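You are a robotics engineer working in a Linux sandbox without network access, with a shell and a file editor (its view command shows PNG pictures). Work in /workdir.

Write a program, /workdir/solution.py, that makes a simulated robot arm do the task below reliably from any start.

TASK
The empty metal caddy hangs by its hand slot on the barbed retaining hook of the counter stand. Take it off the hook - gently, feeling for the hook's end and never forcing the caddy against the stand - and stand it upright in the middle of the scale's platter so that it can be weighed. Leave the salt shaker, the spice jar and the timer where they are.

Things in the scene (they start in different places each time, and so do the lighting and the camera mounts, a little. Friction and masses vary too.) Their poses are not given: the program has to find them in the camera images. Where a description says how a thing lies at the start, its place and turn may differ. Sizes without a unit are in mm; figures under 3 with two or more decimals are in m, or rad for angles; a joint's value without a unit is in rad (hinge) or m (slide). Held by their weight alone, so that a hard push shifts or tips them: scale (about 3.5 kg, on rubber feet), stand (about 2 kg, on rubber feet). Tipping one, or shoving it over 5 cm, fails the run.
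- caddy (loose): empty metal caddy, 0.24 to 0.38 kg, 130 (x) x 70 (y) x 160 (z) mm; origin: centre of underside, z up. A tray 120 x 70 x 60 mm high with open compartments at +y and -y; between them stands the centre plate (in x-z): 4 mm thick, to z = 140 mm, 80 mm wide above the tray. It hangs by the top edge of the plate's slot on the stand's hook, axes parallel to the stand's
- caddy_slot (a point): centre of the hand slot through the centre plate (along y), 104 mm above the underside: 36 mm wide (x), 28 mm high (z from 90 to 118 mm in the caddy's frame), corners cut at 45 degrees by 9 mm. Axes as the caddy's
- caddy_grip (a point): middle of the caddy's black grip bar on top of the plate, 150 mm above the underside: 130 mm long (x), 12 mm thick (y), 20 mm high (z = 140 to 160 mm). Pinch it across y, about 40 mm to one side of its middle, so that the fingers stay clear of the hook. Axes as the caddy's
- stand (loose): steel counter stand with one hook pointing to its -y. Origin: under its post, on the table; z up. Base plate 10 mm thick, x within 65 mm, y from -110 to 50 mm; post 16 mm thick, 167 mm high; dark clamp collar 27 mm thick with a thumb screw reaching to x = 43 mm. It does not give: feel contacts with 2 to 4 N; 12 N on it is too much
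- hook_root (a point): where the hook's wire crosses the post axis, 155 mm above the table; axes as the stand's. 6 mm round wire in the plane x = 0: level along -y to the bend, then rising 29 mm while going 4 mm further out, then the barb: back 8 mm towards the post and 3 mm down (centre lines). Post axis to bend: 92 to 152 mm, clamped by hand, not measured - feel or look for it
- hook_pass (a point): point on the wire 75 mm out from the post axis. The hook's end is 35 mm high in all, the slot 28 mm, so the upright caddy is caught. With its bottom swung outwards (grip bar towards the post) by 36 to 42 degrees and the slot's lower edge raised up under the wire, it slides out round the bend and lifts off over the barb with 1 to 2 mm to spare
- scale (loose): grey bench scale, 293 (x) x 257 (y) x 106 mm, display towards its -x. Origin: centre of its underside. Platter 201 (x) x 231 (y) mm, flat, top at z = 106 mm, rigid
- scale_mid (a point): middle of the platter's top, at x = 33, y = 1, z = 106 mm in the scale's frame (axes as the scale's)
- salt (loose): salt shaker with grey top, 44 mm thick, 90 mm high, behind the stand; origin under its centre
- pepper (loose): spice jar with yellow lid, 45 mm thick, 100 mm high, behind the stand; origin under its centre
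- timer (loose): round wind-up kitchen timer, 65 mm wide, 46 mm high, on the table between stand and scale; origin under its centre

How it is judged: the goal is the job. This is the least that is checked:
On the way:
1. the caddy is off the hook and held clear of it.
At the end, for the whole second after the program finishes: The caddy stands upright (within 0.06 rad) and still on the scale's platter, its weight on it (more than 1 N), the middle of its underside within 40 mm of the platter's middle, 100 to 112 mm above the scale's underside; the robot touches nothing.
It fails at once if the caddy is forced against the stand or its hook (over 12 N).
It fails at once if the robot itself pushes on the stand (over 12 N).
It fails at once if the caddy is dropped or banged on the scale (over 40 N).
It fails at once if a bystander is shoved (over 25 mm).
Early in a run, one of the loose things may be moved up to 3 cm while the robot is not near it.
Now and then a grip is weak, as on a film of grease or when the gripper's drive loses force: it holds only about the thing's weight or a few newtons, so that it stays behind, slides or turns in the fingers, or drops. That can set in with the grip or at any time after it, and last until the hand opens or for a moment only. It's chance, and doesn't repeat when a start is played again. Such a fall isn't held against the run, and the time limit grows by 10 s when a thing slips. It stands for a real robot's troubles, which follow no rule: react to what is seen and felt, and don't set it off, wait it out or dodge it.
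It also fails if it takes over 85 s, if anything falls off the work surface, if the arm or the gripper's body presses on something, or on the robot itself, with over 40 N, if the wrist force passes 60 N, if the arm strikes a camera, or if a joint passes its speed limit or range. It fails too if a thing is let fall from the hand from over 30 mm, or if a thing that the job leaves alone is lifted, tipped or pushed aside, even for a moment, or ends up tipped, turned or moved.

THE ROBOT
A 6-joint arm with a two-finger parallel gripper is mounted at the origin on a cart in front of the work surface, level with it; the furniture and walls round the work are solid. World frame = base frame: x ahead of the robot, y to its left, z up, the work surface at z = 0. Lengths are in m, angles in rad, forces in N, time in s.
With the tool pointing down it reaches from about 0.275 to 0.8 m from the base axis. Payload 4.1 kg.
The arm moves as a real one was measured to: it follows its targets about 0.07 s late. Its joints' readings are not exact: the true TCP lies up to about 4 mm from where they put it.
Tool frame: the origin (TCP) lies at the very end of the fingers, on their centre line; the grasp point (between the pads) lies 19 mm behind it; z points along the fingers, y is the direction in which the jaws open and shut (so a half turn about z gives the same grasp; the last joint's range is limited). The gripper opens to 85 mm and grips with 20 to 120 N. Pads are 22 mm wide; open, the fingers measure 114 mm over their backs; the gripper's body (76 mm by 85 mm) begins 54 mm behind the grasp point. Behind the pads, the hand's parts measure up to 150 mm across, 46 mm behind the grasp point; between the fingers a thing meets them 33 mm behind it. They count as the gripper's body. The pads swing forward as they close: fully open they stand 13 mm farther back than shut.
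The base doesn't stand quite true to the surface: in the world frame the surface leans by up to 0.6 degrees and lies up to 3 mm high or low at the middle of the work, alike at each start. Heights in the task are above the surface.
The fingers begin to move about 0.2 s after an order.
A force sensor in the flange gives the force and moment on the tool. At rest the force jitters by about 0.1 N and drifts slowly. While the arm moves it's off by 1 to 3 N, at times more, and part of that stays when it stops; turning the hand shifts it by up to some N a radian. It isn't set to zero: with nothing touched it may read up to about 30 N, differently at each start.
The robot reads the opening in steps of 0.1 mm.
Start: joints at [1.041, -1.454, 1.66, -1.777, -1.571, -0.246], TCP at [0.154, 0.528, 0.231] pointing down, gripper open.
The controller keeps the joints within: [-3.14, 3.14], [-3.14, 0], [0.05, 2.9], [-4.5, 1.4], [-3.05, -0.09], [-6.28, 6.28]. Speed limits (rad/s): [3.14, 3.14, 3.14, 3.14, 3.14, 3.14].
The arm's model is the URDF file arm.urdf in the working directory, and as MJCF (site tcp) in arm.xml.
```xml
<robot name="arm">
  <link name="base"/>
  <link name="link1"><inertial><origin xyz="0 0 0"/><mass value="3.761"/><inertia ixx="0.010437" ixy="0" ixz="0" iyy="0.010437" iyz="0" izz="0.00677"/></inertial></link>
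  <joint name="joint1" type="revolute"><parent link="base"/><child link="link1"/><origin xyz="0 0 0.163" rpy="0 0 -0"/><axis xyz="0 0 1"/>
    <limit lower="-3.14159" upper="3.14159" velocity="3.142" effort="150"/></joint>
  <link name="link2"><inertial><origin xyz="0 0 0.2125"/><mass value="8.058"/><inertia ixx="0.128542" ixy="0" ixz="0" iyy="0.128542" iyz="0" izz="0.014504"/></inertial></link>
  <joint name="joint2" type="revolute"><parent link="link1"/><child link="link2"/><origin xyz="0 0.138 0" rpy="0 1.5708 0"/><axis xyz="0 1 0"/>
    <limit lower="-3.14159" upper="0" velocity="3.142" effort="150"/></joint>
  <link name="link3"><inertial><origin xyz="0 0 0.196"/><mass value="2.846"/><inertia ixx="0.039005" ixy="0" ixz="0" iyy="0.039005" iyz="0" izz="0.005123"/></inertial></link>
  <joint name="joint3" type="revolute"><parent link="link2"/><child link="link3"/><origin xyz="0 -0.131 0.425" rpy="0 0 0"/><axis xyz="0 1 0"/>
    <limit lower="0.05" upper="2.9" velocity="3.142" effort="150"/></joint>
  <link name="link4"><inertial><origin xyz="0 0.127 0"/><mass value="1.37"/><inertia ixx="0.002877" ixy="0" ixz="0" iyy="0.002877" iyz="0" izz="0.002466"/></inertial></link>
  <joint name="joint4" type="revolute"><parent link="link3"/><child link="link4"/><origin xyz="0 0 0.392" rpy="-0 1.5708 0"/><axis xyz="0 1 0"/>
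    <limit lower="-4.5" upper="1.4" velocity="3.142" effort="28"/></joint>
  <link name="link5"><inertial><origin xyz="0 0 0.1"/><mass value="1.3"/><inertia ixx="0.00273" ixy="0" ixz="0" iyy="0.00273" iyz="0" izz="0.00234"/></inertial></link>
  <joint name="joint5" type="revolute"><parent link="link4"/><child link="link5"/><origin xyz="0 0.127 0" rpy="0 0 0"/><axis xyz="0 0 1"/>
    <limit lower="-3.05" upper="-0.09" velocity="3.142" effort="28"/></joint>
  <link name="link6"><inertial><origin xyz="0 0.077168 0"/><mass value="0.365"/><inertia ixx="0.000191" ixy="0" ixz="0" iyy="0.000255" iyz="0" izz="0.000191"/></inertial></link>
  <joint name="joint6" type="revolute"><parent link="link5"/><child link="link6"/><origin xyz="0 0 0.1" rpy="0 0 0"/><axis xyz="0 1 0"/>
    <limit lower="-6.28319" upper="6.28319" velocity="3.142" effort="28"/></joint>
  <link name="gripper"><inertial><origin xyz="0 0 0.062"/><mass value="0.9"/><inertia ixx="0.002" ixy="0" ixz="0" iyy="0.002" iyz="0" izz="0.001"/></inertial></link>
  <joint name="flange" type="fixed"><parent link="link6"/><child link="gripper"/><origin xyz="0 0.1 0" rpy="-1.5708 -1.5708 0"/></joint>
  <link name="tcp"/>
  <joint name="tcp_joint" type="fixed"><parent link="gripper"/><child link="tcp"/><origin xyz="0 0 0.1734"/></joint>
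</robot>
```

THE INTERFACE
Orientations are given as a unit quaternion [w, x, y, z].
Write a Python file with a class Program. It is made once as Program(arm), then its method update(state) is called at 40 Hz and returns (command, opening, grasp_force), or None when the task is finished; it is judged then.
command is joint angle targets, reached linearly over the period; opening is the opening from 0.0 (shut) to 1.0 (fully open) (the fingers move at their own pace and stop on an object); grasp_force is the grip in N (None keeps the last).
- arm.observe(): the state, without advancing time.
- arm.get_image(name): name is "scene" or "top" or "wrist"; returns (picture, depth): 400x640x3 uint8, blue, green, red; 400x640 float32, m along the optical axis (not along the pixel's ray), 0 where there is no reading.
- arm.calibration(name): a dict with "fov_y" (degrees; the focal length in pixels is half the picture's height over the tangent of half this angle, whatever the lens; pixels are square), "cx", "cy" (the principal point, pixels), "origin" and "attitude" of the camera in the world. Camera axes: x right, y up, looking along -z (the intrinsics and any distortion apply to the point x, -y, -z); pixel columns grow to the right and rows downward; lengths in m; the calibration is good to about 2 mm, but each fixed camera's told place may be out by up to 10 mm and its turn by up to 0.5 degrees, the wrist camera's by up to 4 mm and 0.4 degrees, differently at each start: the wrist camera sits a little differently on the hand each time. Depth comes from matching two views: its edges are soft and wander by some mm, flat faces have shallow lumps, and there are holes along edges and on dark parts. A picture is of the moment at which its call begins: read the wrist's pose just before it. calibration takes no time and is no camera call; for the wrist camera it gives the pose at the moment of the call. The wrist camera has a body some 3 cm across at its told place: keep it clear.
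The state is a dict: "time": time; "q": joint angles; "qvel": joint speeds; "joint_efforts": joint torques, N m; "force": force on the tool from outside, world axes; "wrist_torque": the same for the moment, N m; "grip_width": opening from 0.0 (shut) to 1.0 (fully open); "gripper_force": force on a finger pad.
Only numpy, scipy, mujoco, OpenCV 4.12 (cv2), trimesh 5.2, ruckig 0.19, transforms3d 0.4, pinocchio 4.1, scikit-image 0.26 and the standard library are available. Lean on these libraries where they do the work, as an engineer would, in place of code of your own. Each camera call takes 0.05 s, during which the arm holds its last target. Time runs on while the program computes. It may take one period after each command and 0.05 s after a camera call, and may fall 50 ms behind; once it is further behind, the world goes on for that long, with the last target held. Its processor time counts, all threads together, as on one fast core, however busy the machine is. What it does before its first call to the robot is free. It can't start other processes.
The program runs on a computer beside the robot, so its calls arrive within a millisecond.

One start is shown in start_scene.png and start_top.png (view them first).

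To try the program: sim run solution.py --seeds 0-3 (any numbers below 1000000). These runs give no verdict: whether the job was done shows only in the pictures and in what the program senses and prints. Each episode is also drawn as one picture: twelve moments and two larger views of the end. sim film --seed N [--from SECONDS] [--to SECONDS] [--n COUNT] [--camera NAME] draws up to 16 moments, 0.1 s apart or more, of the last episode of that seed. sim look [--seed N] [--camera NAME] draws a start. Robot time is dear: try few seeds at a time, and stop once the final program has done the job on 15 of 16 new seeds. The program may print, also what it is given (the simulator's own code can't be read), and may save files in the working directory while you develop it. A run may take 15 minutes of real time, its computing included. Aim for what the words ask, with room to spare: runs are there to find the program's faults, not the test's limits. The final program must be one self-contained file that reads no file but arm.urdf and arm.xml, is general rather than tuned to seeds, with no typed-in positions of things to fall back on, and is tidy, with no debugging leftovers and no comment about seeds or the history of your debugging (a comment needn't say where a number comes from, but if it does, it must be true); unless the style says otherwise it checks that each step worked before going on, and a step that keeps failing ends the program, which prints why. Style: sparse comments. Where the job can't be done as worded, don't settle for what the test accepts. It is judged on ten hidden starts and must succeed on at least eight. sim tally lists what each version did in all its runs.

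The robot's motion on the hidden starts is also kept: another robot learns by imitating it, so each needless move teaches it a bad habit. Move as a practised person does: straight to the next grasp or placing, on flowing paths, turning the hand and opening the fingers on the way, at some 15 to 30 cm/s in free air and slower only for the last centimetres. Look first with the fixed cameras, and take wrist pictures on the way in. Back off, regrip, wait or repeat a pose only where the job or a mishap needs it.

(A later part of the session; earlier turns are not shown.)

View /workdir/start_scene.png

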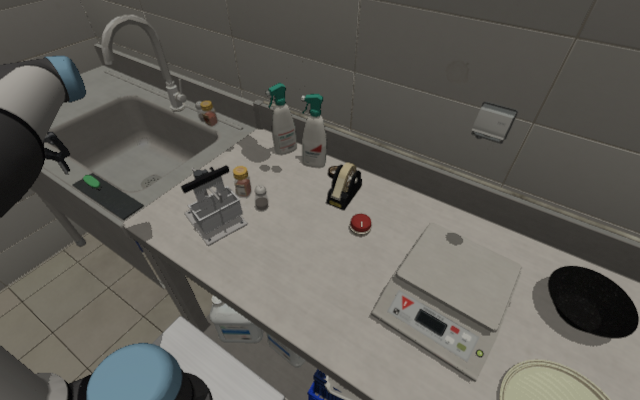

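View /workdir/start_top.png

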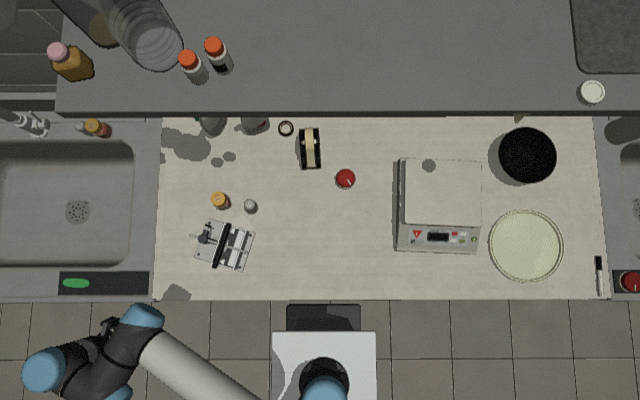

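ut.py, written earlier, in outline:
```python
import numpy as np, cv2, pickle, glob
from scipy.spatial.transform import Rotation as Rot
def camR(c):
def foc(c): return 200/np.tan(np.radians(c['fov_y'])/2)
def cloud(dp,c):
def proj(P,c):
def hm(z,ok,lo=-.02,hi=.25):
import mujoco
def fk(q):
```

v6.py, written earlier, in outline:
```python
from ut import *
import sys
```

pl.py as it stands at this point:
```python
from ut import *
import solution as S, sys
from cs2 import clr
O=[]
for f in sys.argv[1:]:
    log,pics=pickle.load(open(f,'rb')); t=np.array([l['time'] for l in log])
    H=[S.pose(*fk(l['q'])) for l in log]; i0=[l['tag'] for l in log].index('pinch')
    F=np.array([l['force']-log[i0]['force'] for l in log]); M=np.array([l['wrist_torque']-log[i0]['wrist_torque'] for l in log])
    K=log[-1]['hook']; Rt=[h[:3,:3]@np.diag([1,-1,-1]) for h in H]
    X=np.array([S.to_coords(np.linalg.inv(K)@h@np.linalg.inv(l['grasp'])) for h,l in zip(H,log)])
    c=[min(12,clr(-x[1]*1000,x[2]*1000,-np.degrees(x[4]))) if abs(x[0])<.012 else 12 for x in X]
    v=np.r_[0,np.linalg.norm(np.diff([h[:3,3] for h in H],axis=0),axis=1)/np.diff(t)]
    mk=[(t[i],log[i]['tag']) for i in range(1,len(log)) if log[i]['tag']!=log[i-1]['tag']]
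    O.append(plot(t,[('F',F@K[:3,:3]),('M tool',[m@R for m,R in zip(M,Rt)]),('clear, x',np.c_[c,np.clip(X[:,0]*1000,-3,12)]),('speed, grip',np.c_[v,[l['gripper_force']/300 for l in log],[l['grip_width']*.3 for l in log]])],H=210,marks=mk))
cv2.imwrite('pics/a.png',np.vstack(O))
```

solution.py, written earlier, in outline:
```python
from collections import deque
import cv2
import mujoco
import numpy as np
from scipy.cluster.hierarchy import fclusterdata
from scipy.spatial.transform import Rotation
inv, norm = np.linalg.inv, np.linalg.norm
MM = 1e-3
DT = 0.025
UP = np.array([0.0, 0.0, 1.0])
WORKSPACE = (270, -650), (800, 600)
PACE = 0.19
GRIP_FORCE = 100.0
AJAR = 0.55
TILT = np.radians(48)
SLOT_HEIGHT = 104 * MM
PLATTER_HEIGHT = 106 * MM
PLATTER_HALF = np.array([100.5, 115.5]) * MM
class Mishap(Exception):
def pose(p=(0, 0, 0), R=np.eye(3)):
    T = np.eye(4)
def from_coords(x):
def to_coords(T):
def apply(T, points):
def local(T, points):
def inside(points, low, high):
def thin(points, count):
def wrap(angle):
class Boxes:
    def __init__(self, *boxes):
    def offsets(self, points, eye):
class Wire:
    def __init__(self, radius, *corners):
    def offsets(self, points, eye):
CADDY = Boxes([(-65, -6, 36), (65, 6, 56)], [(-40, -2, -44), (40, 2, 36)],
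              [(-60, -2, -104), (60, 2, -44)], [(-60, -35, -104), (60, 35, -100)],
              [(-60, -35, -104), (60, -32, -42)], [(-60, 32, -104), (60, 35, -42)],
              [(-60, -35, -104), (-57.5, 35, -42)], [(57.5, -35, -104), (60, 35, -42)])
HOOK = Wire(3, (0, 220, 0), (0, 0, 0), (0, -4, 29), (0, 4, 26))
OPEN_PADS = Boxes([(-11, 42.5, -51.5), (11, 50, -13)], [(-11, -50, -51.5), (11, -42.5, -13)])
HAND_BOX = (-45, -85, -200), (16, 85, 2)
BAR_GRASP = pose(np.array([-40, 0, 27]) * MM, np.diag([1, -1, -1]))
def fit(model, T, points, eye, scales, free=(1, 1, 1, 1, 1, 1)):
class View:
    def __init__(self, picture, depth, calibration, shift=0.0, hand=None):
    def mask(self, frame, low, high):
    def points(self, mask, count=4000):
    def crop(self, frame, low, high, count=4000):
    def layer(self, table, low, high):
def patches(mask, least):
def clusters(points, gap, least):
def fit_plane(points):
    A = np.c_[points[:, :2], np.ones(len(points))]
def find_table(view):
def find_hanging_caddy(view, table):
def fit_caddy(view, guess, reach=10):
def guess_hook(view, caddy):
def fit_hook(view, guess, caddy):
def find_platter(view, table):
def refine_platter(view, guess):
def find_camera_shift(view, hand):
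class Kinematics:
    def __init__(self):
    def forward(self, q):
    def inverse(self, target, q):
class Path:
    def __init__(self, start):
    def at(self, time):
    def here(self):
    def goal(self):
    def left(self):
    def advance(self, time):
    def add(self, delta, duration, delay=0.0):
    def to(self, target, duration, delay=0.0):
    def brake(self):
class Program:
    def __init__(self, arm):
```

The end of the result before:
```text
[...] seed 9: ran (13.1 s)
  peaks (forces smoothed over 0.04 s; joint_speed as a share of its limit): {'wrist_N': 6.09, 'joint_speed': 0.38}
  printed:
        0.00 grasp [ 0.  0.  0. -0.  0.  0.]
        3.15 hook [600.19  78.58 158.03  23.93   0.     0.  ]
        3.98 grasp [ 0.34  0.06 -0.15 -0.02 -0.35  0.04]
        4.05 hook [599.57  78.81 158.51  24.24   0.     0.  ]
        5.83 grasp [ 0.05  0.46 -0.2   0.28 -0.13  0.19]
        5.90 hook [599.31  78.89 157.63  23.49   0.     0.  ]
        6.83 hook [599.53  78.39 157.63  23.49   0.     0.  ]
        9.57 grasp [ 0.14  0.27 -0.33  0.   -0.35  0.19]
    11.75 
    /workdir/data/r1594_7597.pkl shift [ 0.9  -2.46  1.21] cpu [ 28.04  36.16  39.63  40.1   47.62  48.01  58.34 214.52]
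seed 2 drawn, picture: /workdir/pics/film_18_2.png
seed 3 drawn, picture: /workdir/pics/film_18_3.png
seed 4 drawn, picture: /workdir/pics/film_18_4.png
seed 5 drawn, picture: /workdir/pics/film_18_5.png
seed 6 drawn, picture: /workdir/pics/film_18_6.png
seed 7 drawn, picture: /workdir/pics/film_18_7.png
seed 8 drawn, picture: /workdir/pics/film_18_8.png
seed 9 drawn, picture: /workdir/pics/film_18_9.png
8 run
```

```bash
cd /workdir; cat > v7.py <<'E'
from solution import *
import ut,pickle,sys
from v6 import scat
rows=[]
for f in sys.argv[1:]:
    log,pics=pickle.load(open(f,'rb')); K=[l['hook'] for l in log if l['tag']=='slide_out'][3]; w=[p for p in pics if p[0]=='wrist']; r=[]; r2=[]
    for n,im,dp,c,st in w[2:5]:
        H=pose(*ut.fk(st['q'])); v=View(im,dp,c,H[:3,:3]@log[-1]['shift']); P=local(K,v.crop(K,(-12,-40,-50),(12,130,70),99999))*1000
        r.append(scat(P,1,2,(-40,120),(-40,70))); r2.append(im)
    rows+= [np.hstack(r2),np.hstack(r)]
cv2.imwrite('pics/b.png',np.vstack(rows))
E
python3 v7.py data/r1536* data/r1539*; python3 pl.py data/r1536* data/r1539*
```

View /workdir/pics/b.png

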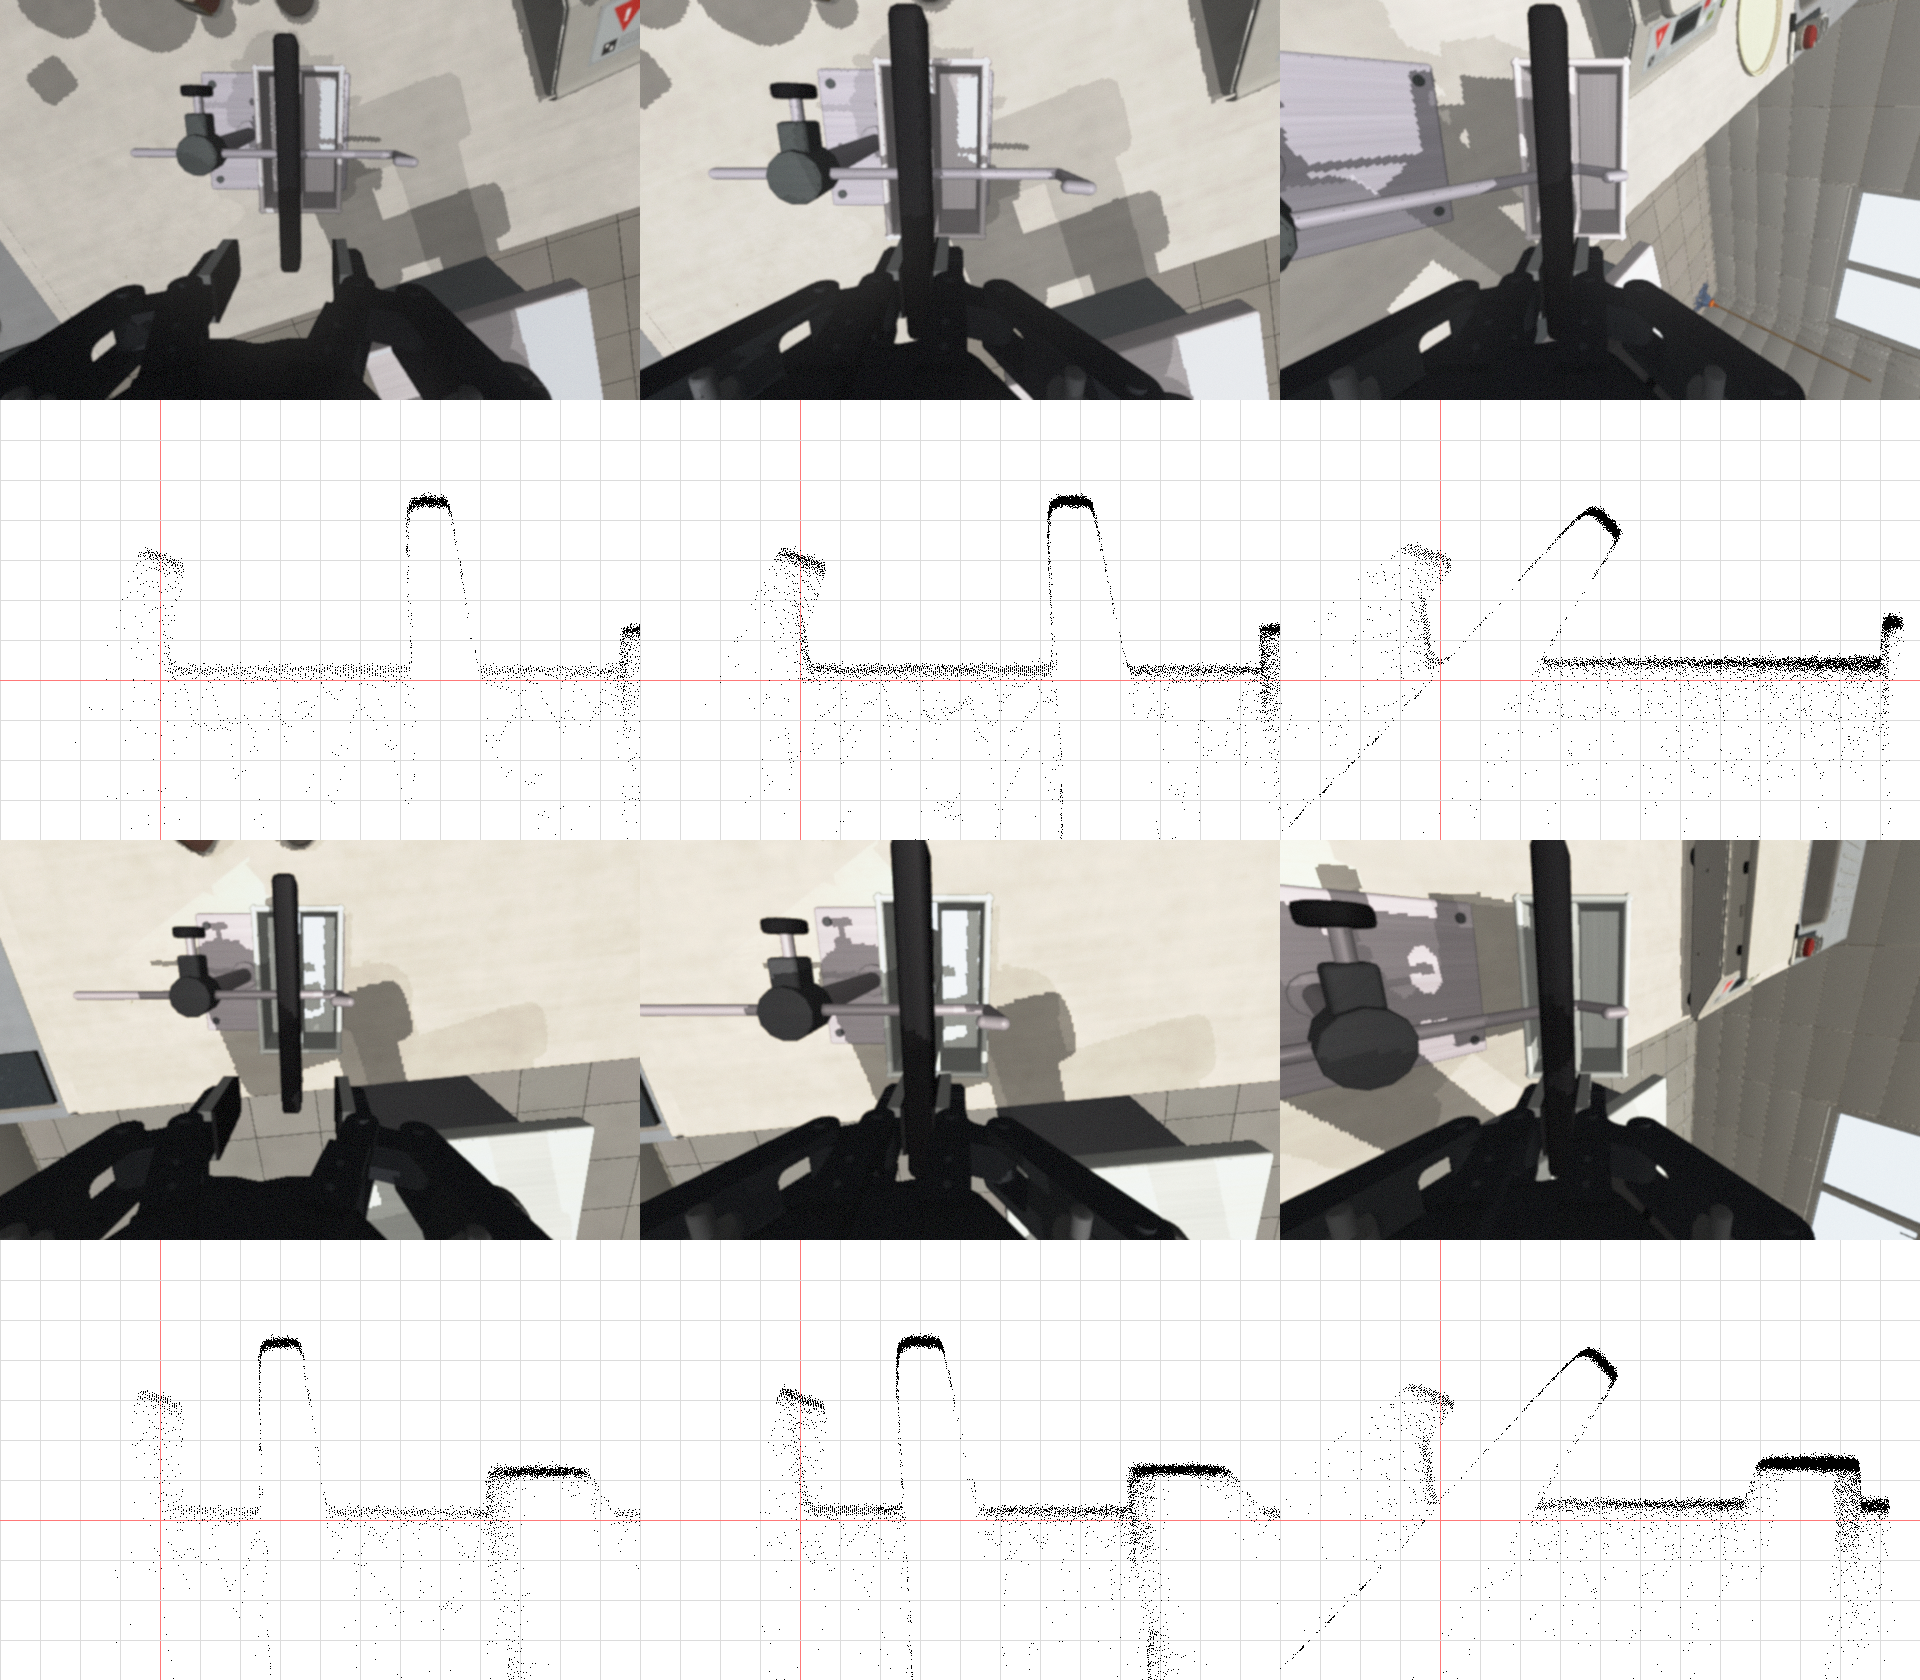

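```bash
cd /workdir; cat > v8.py <<'E'
from solution import *
import ut,pickle,sys,glob
from v6 import scat
np.set_printoptions(precision=2,suppress=True,linewidth=150)
rows=[]
for f in sorted(glob.glob('data/r*')):
    log,pics=pickle.load(open(f,'rb')); n,im,dp,c,st=pics[0]; H=pose(*ut.fk(st['q'])); v=View(im,dp,c); sh=log[-1]['shift']*1000
    P=local(H,v.crop(H,(-25,-65,-75),(25,65,0),99999))*1000+[sh[0],sh[1],0]
    Q=P[(abs(P[:,0])<8)&(abs(P[:,1])>44)&(abs(P[:,1])<49)&(P[:,2]>-58)&(P[:,2]<-44)]
    K=[l['hook'] for l in log if l['tag']=='slide_out']; K2=[l['hook'] for l in log if l['tag']=='feel_for_end']
    print(f,sh,len(Q),np.percentile(Q[:,2],[25,50,75]), 'hook z',round(K[3][2,3]*1000,1),'moved',local(K[3],K2[3][:3,3])*1000)
    if len(rows)<6: rows.append(np.vstack([scat(P[abs(P[:,0])<8],1,2,(35,65),(-70,-35),10),scat(P[abs(P[:,0])<8],1,2,(-65,-35),(-70,-35),10),scat(P[(abs(P[:,1])>44)&(abs(P[:,1])<49)],0,2,(-15,15),(-70,-35),10)]))
cv2.imwrite('pics/b.png',np.hstack(rows))
E
python3 v8.py
```

View /workdir/pics/b.png

```text
data/r1453_7922.pkl [ 2.95 -2.31  1.2 ] 140 [-54.31 -52.99 -52.38] hook z 157.5 moved [-0.75 -0.09 -0.16]
data/r1455_2031.pkl [2.09 1.54 0.69] 162 [-53.83 -52.64 -51.92] hook z 157.6 moved [-0.21  0.12 -0.65]
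data/r1536_17847.pkl [ 0.08 -0.94  3.47] 83 [-49.46 -48.62 -47.91] hook z 151.2 moved [-1.6   0.1   1.57]
data/r1538_597.pkl [ 3.65 -1.45 -0.8 ] 129 [-51.84 -50.9  -50.23] hook z 158.6 moved [-0.23  0.9  -0.48]
data/r1539_3126.pkl [-1.68 -1.69  3.52] 67 [-49.59 -48.96 -48.25] hook z 151.4 moved [-1.03 -0.15  1.26]
data/r1540_7045.pkl [ 0.57 -1.    1.31] 169 [-54.15 -53.02 -52.28] hook z 157.2 moved [-0.67  0.21 -0.38]
data/r1570_7429.pkl [ 0.75 -2.26  2.82] 149 [-55.49 -54.57 -53.94] hook z 158.1 moved [-0.67  0.04 -0.45]
data/r1578_4175.pkl [0.88 0.28 0.44] 153 [-52.96 -52.12 -51.55] hook z 158.0 moved [-0.04  0.12 -0.66]
data/r1581_434.pkl [1.57 0.44 0.62] 91 [-52.35 -51.78 -51.51] hook z 158.6 moved [ 0.16  0.23 -0.78]
data/r1594_7597.pkl [ 0.9  -2.46  1.21] 103 [-53.4  -52.31 -51.8 ] hook z 158.5 moved [-0.21  0.18 -0.88]
```

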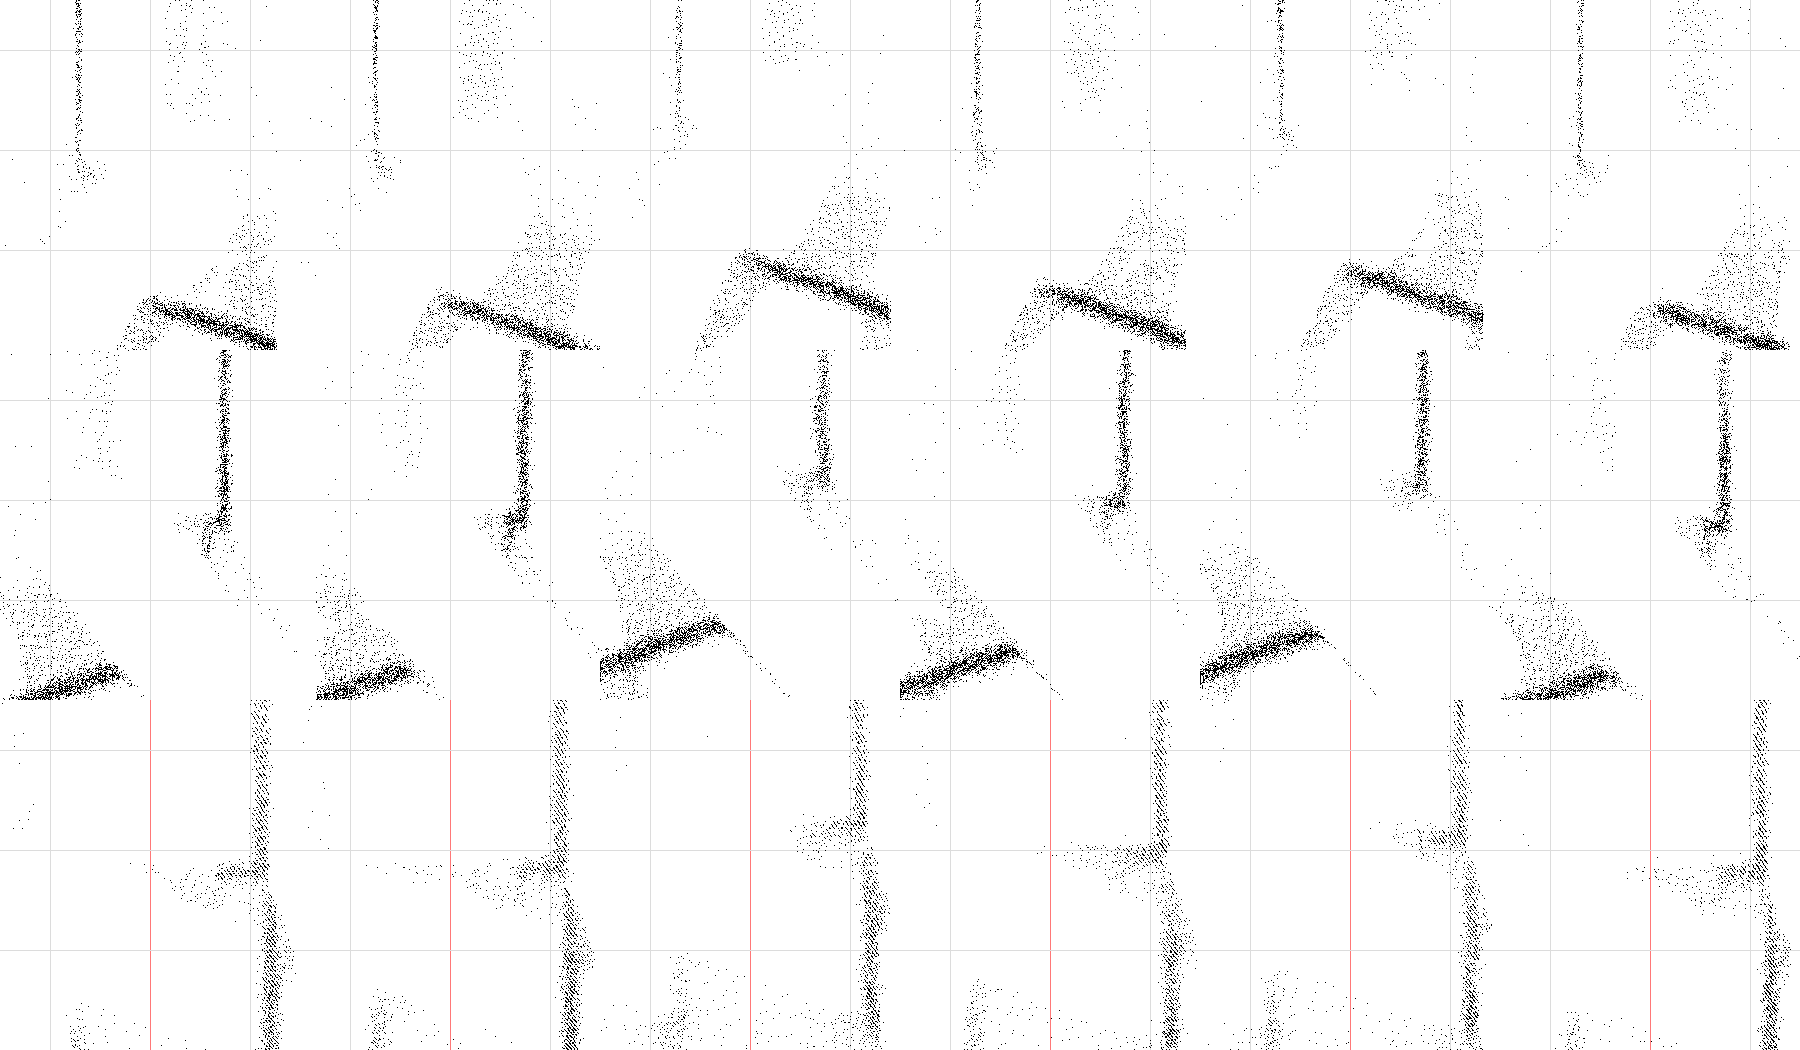

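```bash
cd /workdir; cat > v9.py <<'E'
from solution import *
import ut,pickle,sys,glob
np.set_printoptions(precision=2,suppress=True,linewidth=170)
O=[]
for f in sorted(glob.glob('data/r*')):
    log,pics=pickle.load(open(f,'rb')); t=np.array([l['time'] for l in log]); W=np.array([np.r_[l['force'],l['wrist_torque']] for l in log])
    R=[ut.fk(l['q'])[1] for l in log]; pt=np.array([p[4]['time'] for p in pics])
    i0=[l['tag'] for l in log].index('slide_out'); res={}; Y=[];T=[]
    for i in range(i0+12,len(log)):
        if log[i]['tag'] in('let_go',''): break
        if np.any((t[i]-pt>0)&(t[i]-pt<.3)): continue
        d=W[i]-np.median(W[i-8:i-3],0); d2=W[i]-(W[i-6:i-3].mean(0)*2-W[i-11:i-8].mean(0))
        r=np.r_[d[:3]@R[i],d[3:]@R[i],d2[3:]@R[i]]; res.setdefault(log[i]['tag'],[]).append(r); Y.append(r[3:]);T.append(t[i])
    print(f, 'Mx tilt',((W[[l['tag'] for l in log].index('feel_for_end')+10,3:]-W[i0+15,3:])@R[i0+15]))
    for k in ('slide_out','lift_over_barb','carry'):
        if k in res: print('   %15s'%k,np.abs(res[k][(14 if k[0]=='l' else 0):]).max(0))
    if len(O)<6: O.append(ut.plot(T,[('',np.clip(np.array(Y)[:,[3,1,2]],-.3,.3))]))
cv2.imwrite('pics/a.png',np.vstack(O))
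E
python3 v9.py; python3 -c "
import os;os.environ['MUJOCO_GL']='osmesa'
import mujoco;print(mujoco.__version__); m=mujoco.MjModel.from_xml_path('arm.xml'); mujoco.Renderer(m)" 2>&1 | tail -2
```

View /workdir/pics/a.png

```text
data/r1453_7922.pkl Mx tilt [ 2.62 -0.09 -0.25]
         slide_out [2.15 1.86 1.92 0.44 0.12 0.05 0.12 0.23 0.04]
    lift_over_barb [1.04 1.36 1.4  0.05 0.03 0.02 0.41 0.06 0.06]
             carry [3.53 4.68 3.19 0.61 0.04 0.07 0.17 0.06 0.03]
data/r1455_2031.pkl Mx tilt [ 2.11  0.08 -0.01]
         slide_out [1.84 1.45 2.79 0.34 0.18 0.04 0.12 0.36 0.04]
    lift_over_barb [1.94 1.61 1.81 0.04 0.03 0.02 0.34 0.04 0.05]
             carry [2.62 3.13 3.73 0.46 0.06 0.03 0.12 0.05 0.04]
data/r1536_17847.pkl Mx tilt [2.18 0.22 0.35]
         slide_out [1.99 2.13 1.64 0.37 0.07 0.08 0.21 0.31 0.04]
data/r1538_597.pkl Mx tilt [ 1.92  0.01 -0.  ]
         slide_out [1.7  1.92 2.19 0.32 0.2  0.03 0.22 0.35 0.05]
    lift_over_barb [1.2  1.73 1.83 0.05 0.02 0.02 0.37 0.03 0.05]
             carry [3.11 2.75 3.42 0.46 0.02 0.02 0.13 0.03 0.03]
data/r1539_3126.pkl Mx tilt [ 2.52  0.19 -0.41]
         slide_out [1.92 2.11 1.44 0.44 0.08 0.08 0.18 0.28 0.07]
    lift_over_barb [1.25 1.31 1.13 0.08 0.05 0.04 0.39 0.06 0.07]
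             carry [3.4  3.12 3.   0.5  0.09 0.09 0.21 0.13 0.06]
data/r1540_7045.pkl Mx tilt [ 2.02 -0.04 -0.05]
         slide_out [3.02 1.58 2.08 0.33 0.13 0.03 0.11 0.25 0.03]
    lift_over_barb [1.44 1.36 1.49 0.05 0.02 0.03 0.43 0.04 0.04]
             carry [4.9  3.5  2.55 0.43 0.02 0.02 0.1  0.04 0.03]
data/r1570_7429.pkl Mx tilt [1.4  0.12 0.08]
         slide_out [1.43 2.22 2.28 0.28 0.1  0.05 0.11 0.3  0.06]
    lift_over_barb [1.39 0.86 1.44 0.06 0.05 0.04 0.41 0.07 0.06]
             carry [2.62 2.62 2.52 0.39 0.06 0.05 0.13 0.07 0.07]
data/r1578_4175.pkl Mx tilt [ 1.97 -0.01 -0.17]
         slide_out [1.89 2.02 1.87 0.34 0.15 0.04 0.22 0.27 0.04]
    lift_over_barb [1.3  1.41 1.8  0.06 0.04 0.02 0.45 0.05 0.09]
             carry [2.91 2.84 3.2  0.44 0.04 0.05 0.11 0.06 0.05]
data/r1581_434.pkl Mx tilt [ 1.86 -0.01  0.01]
         slide_out [2.1  1.64 1.89 0.31 0.07 0.03 0.21 0.26 0.04]
    lift_over_barb [1.35 1.76 2.47 0.05 0.03 0.04 0.38 0.04 0.05]
             carry [2.69 4.11 3.15 0.43 0.05 0.03 0.11 0.04 0.04]
data/r1594_7597.pkl Mx tilt [ 2.14 -0.16 -0.02]
         slide_out [2.25 1.36 2.09 0.34 0.18 0.04 0.21 0.37 0.05]
    lift_over_barb [1.17 1.36 1.25 0.05 0.02 0.02 0.36 0.03 0.06]
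             carry [3.1  2.75 2.97 0.49 0.07 0.05 0.13 0.09 0.04]
                                        ^^^^^^^^^^^^^^^^
AttributeError: 'NoneType' object has no attribute 'glGetError'
```

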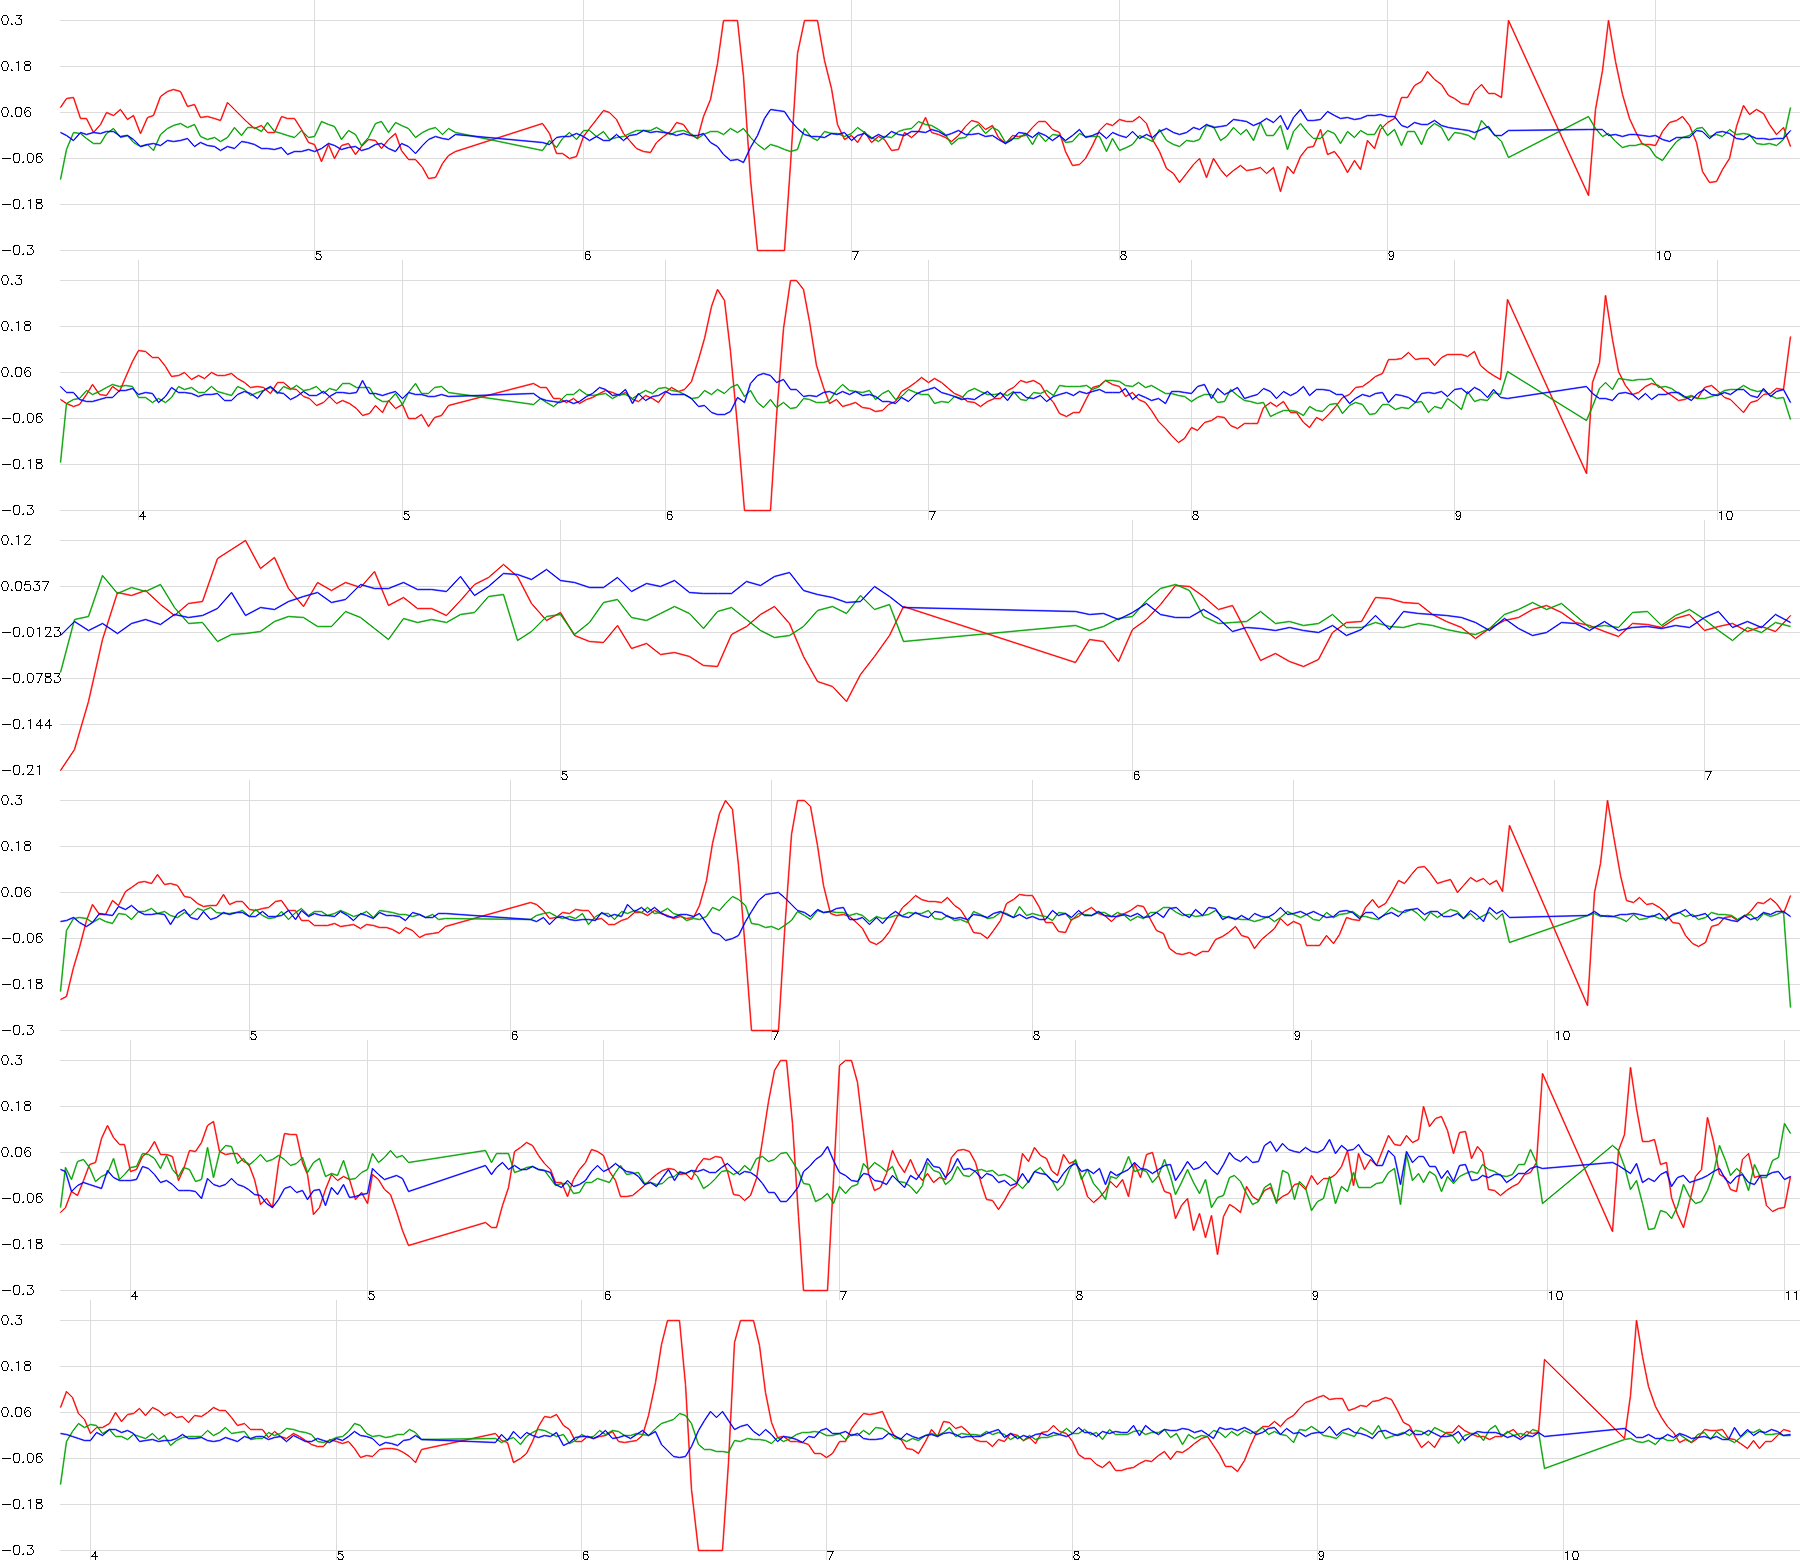

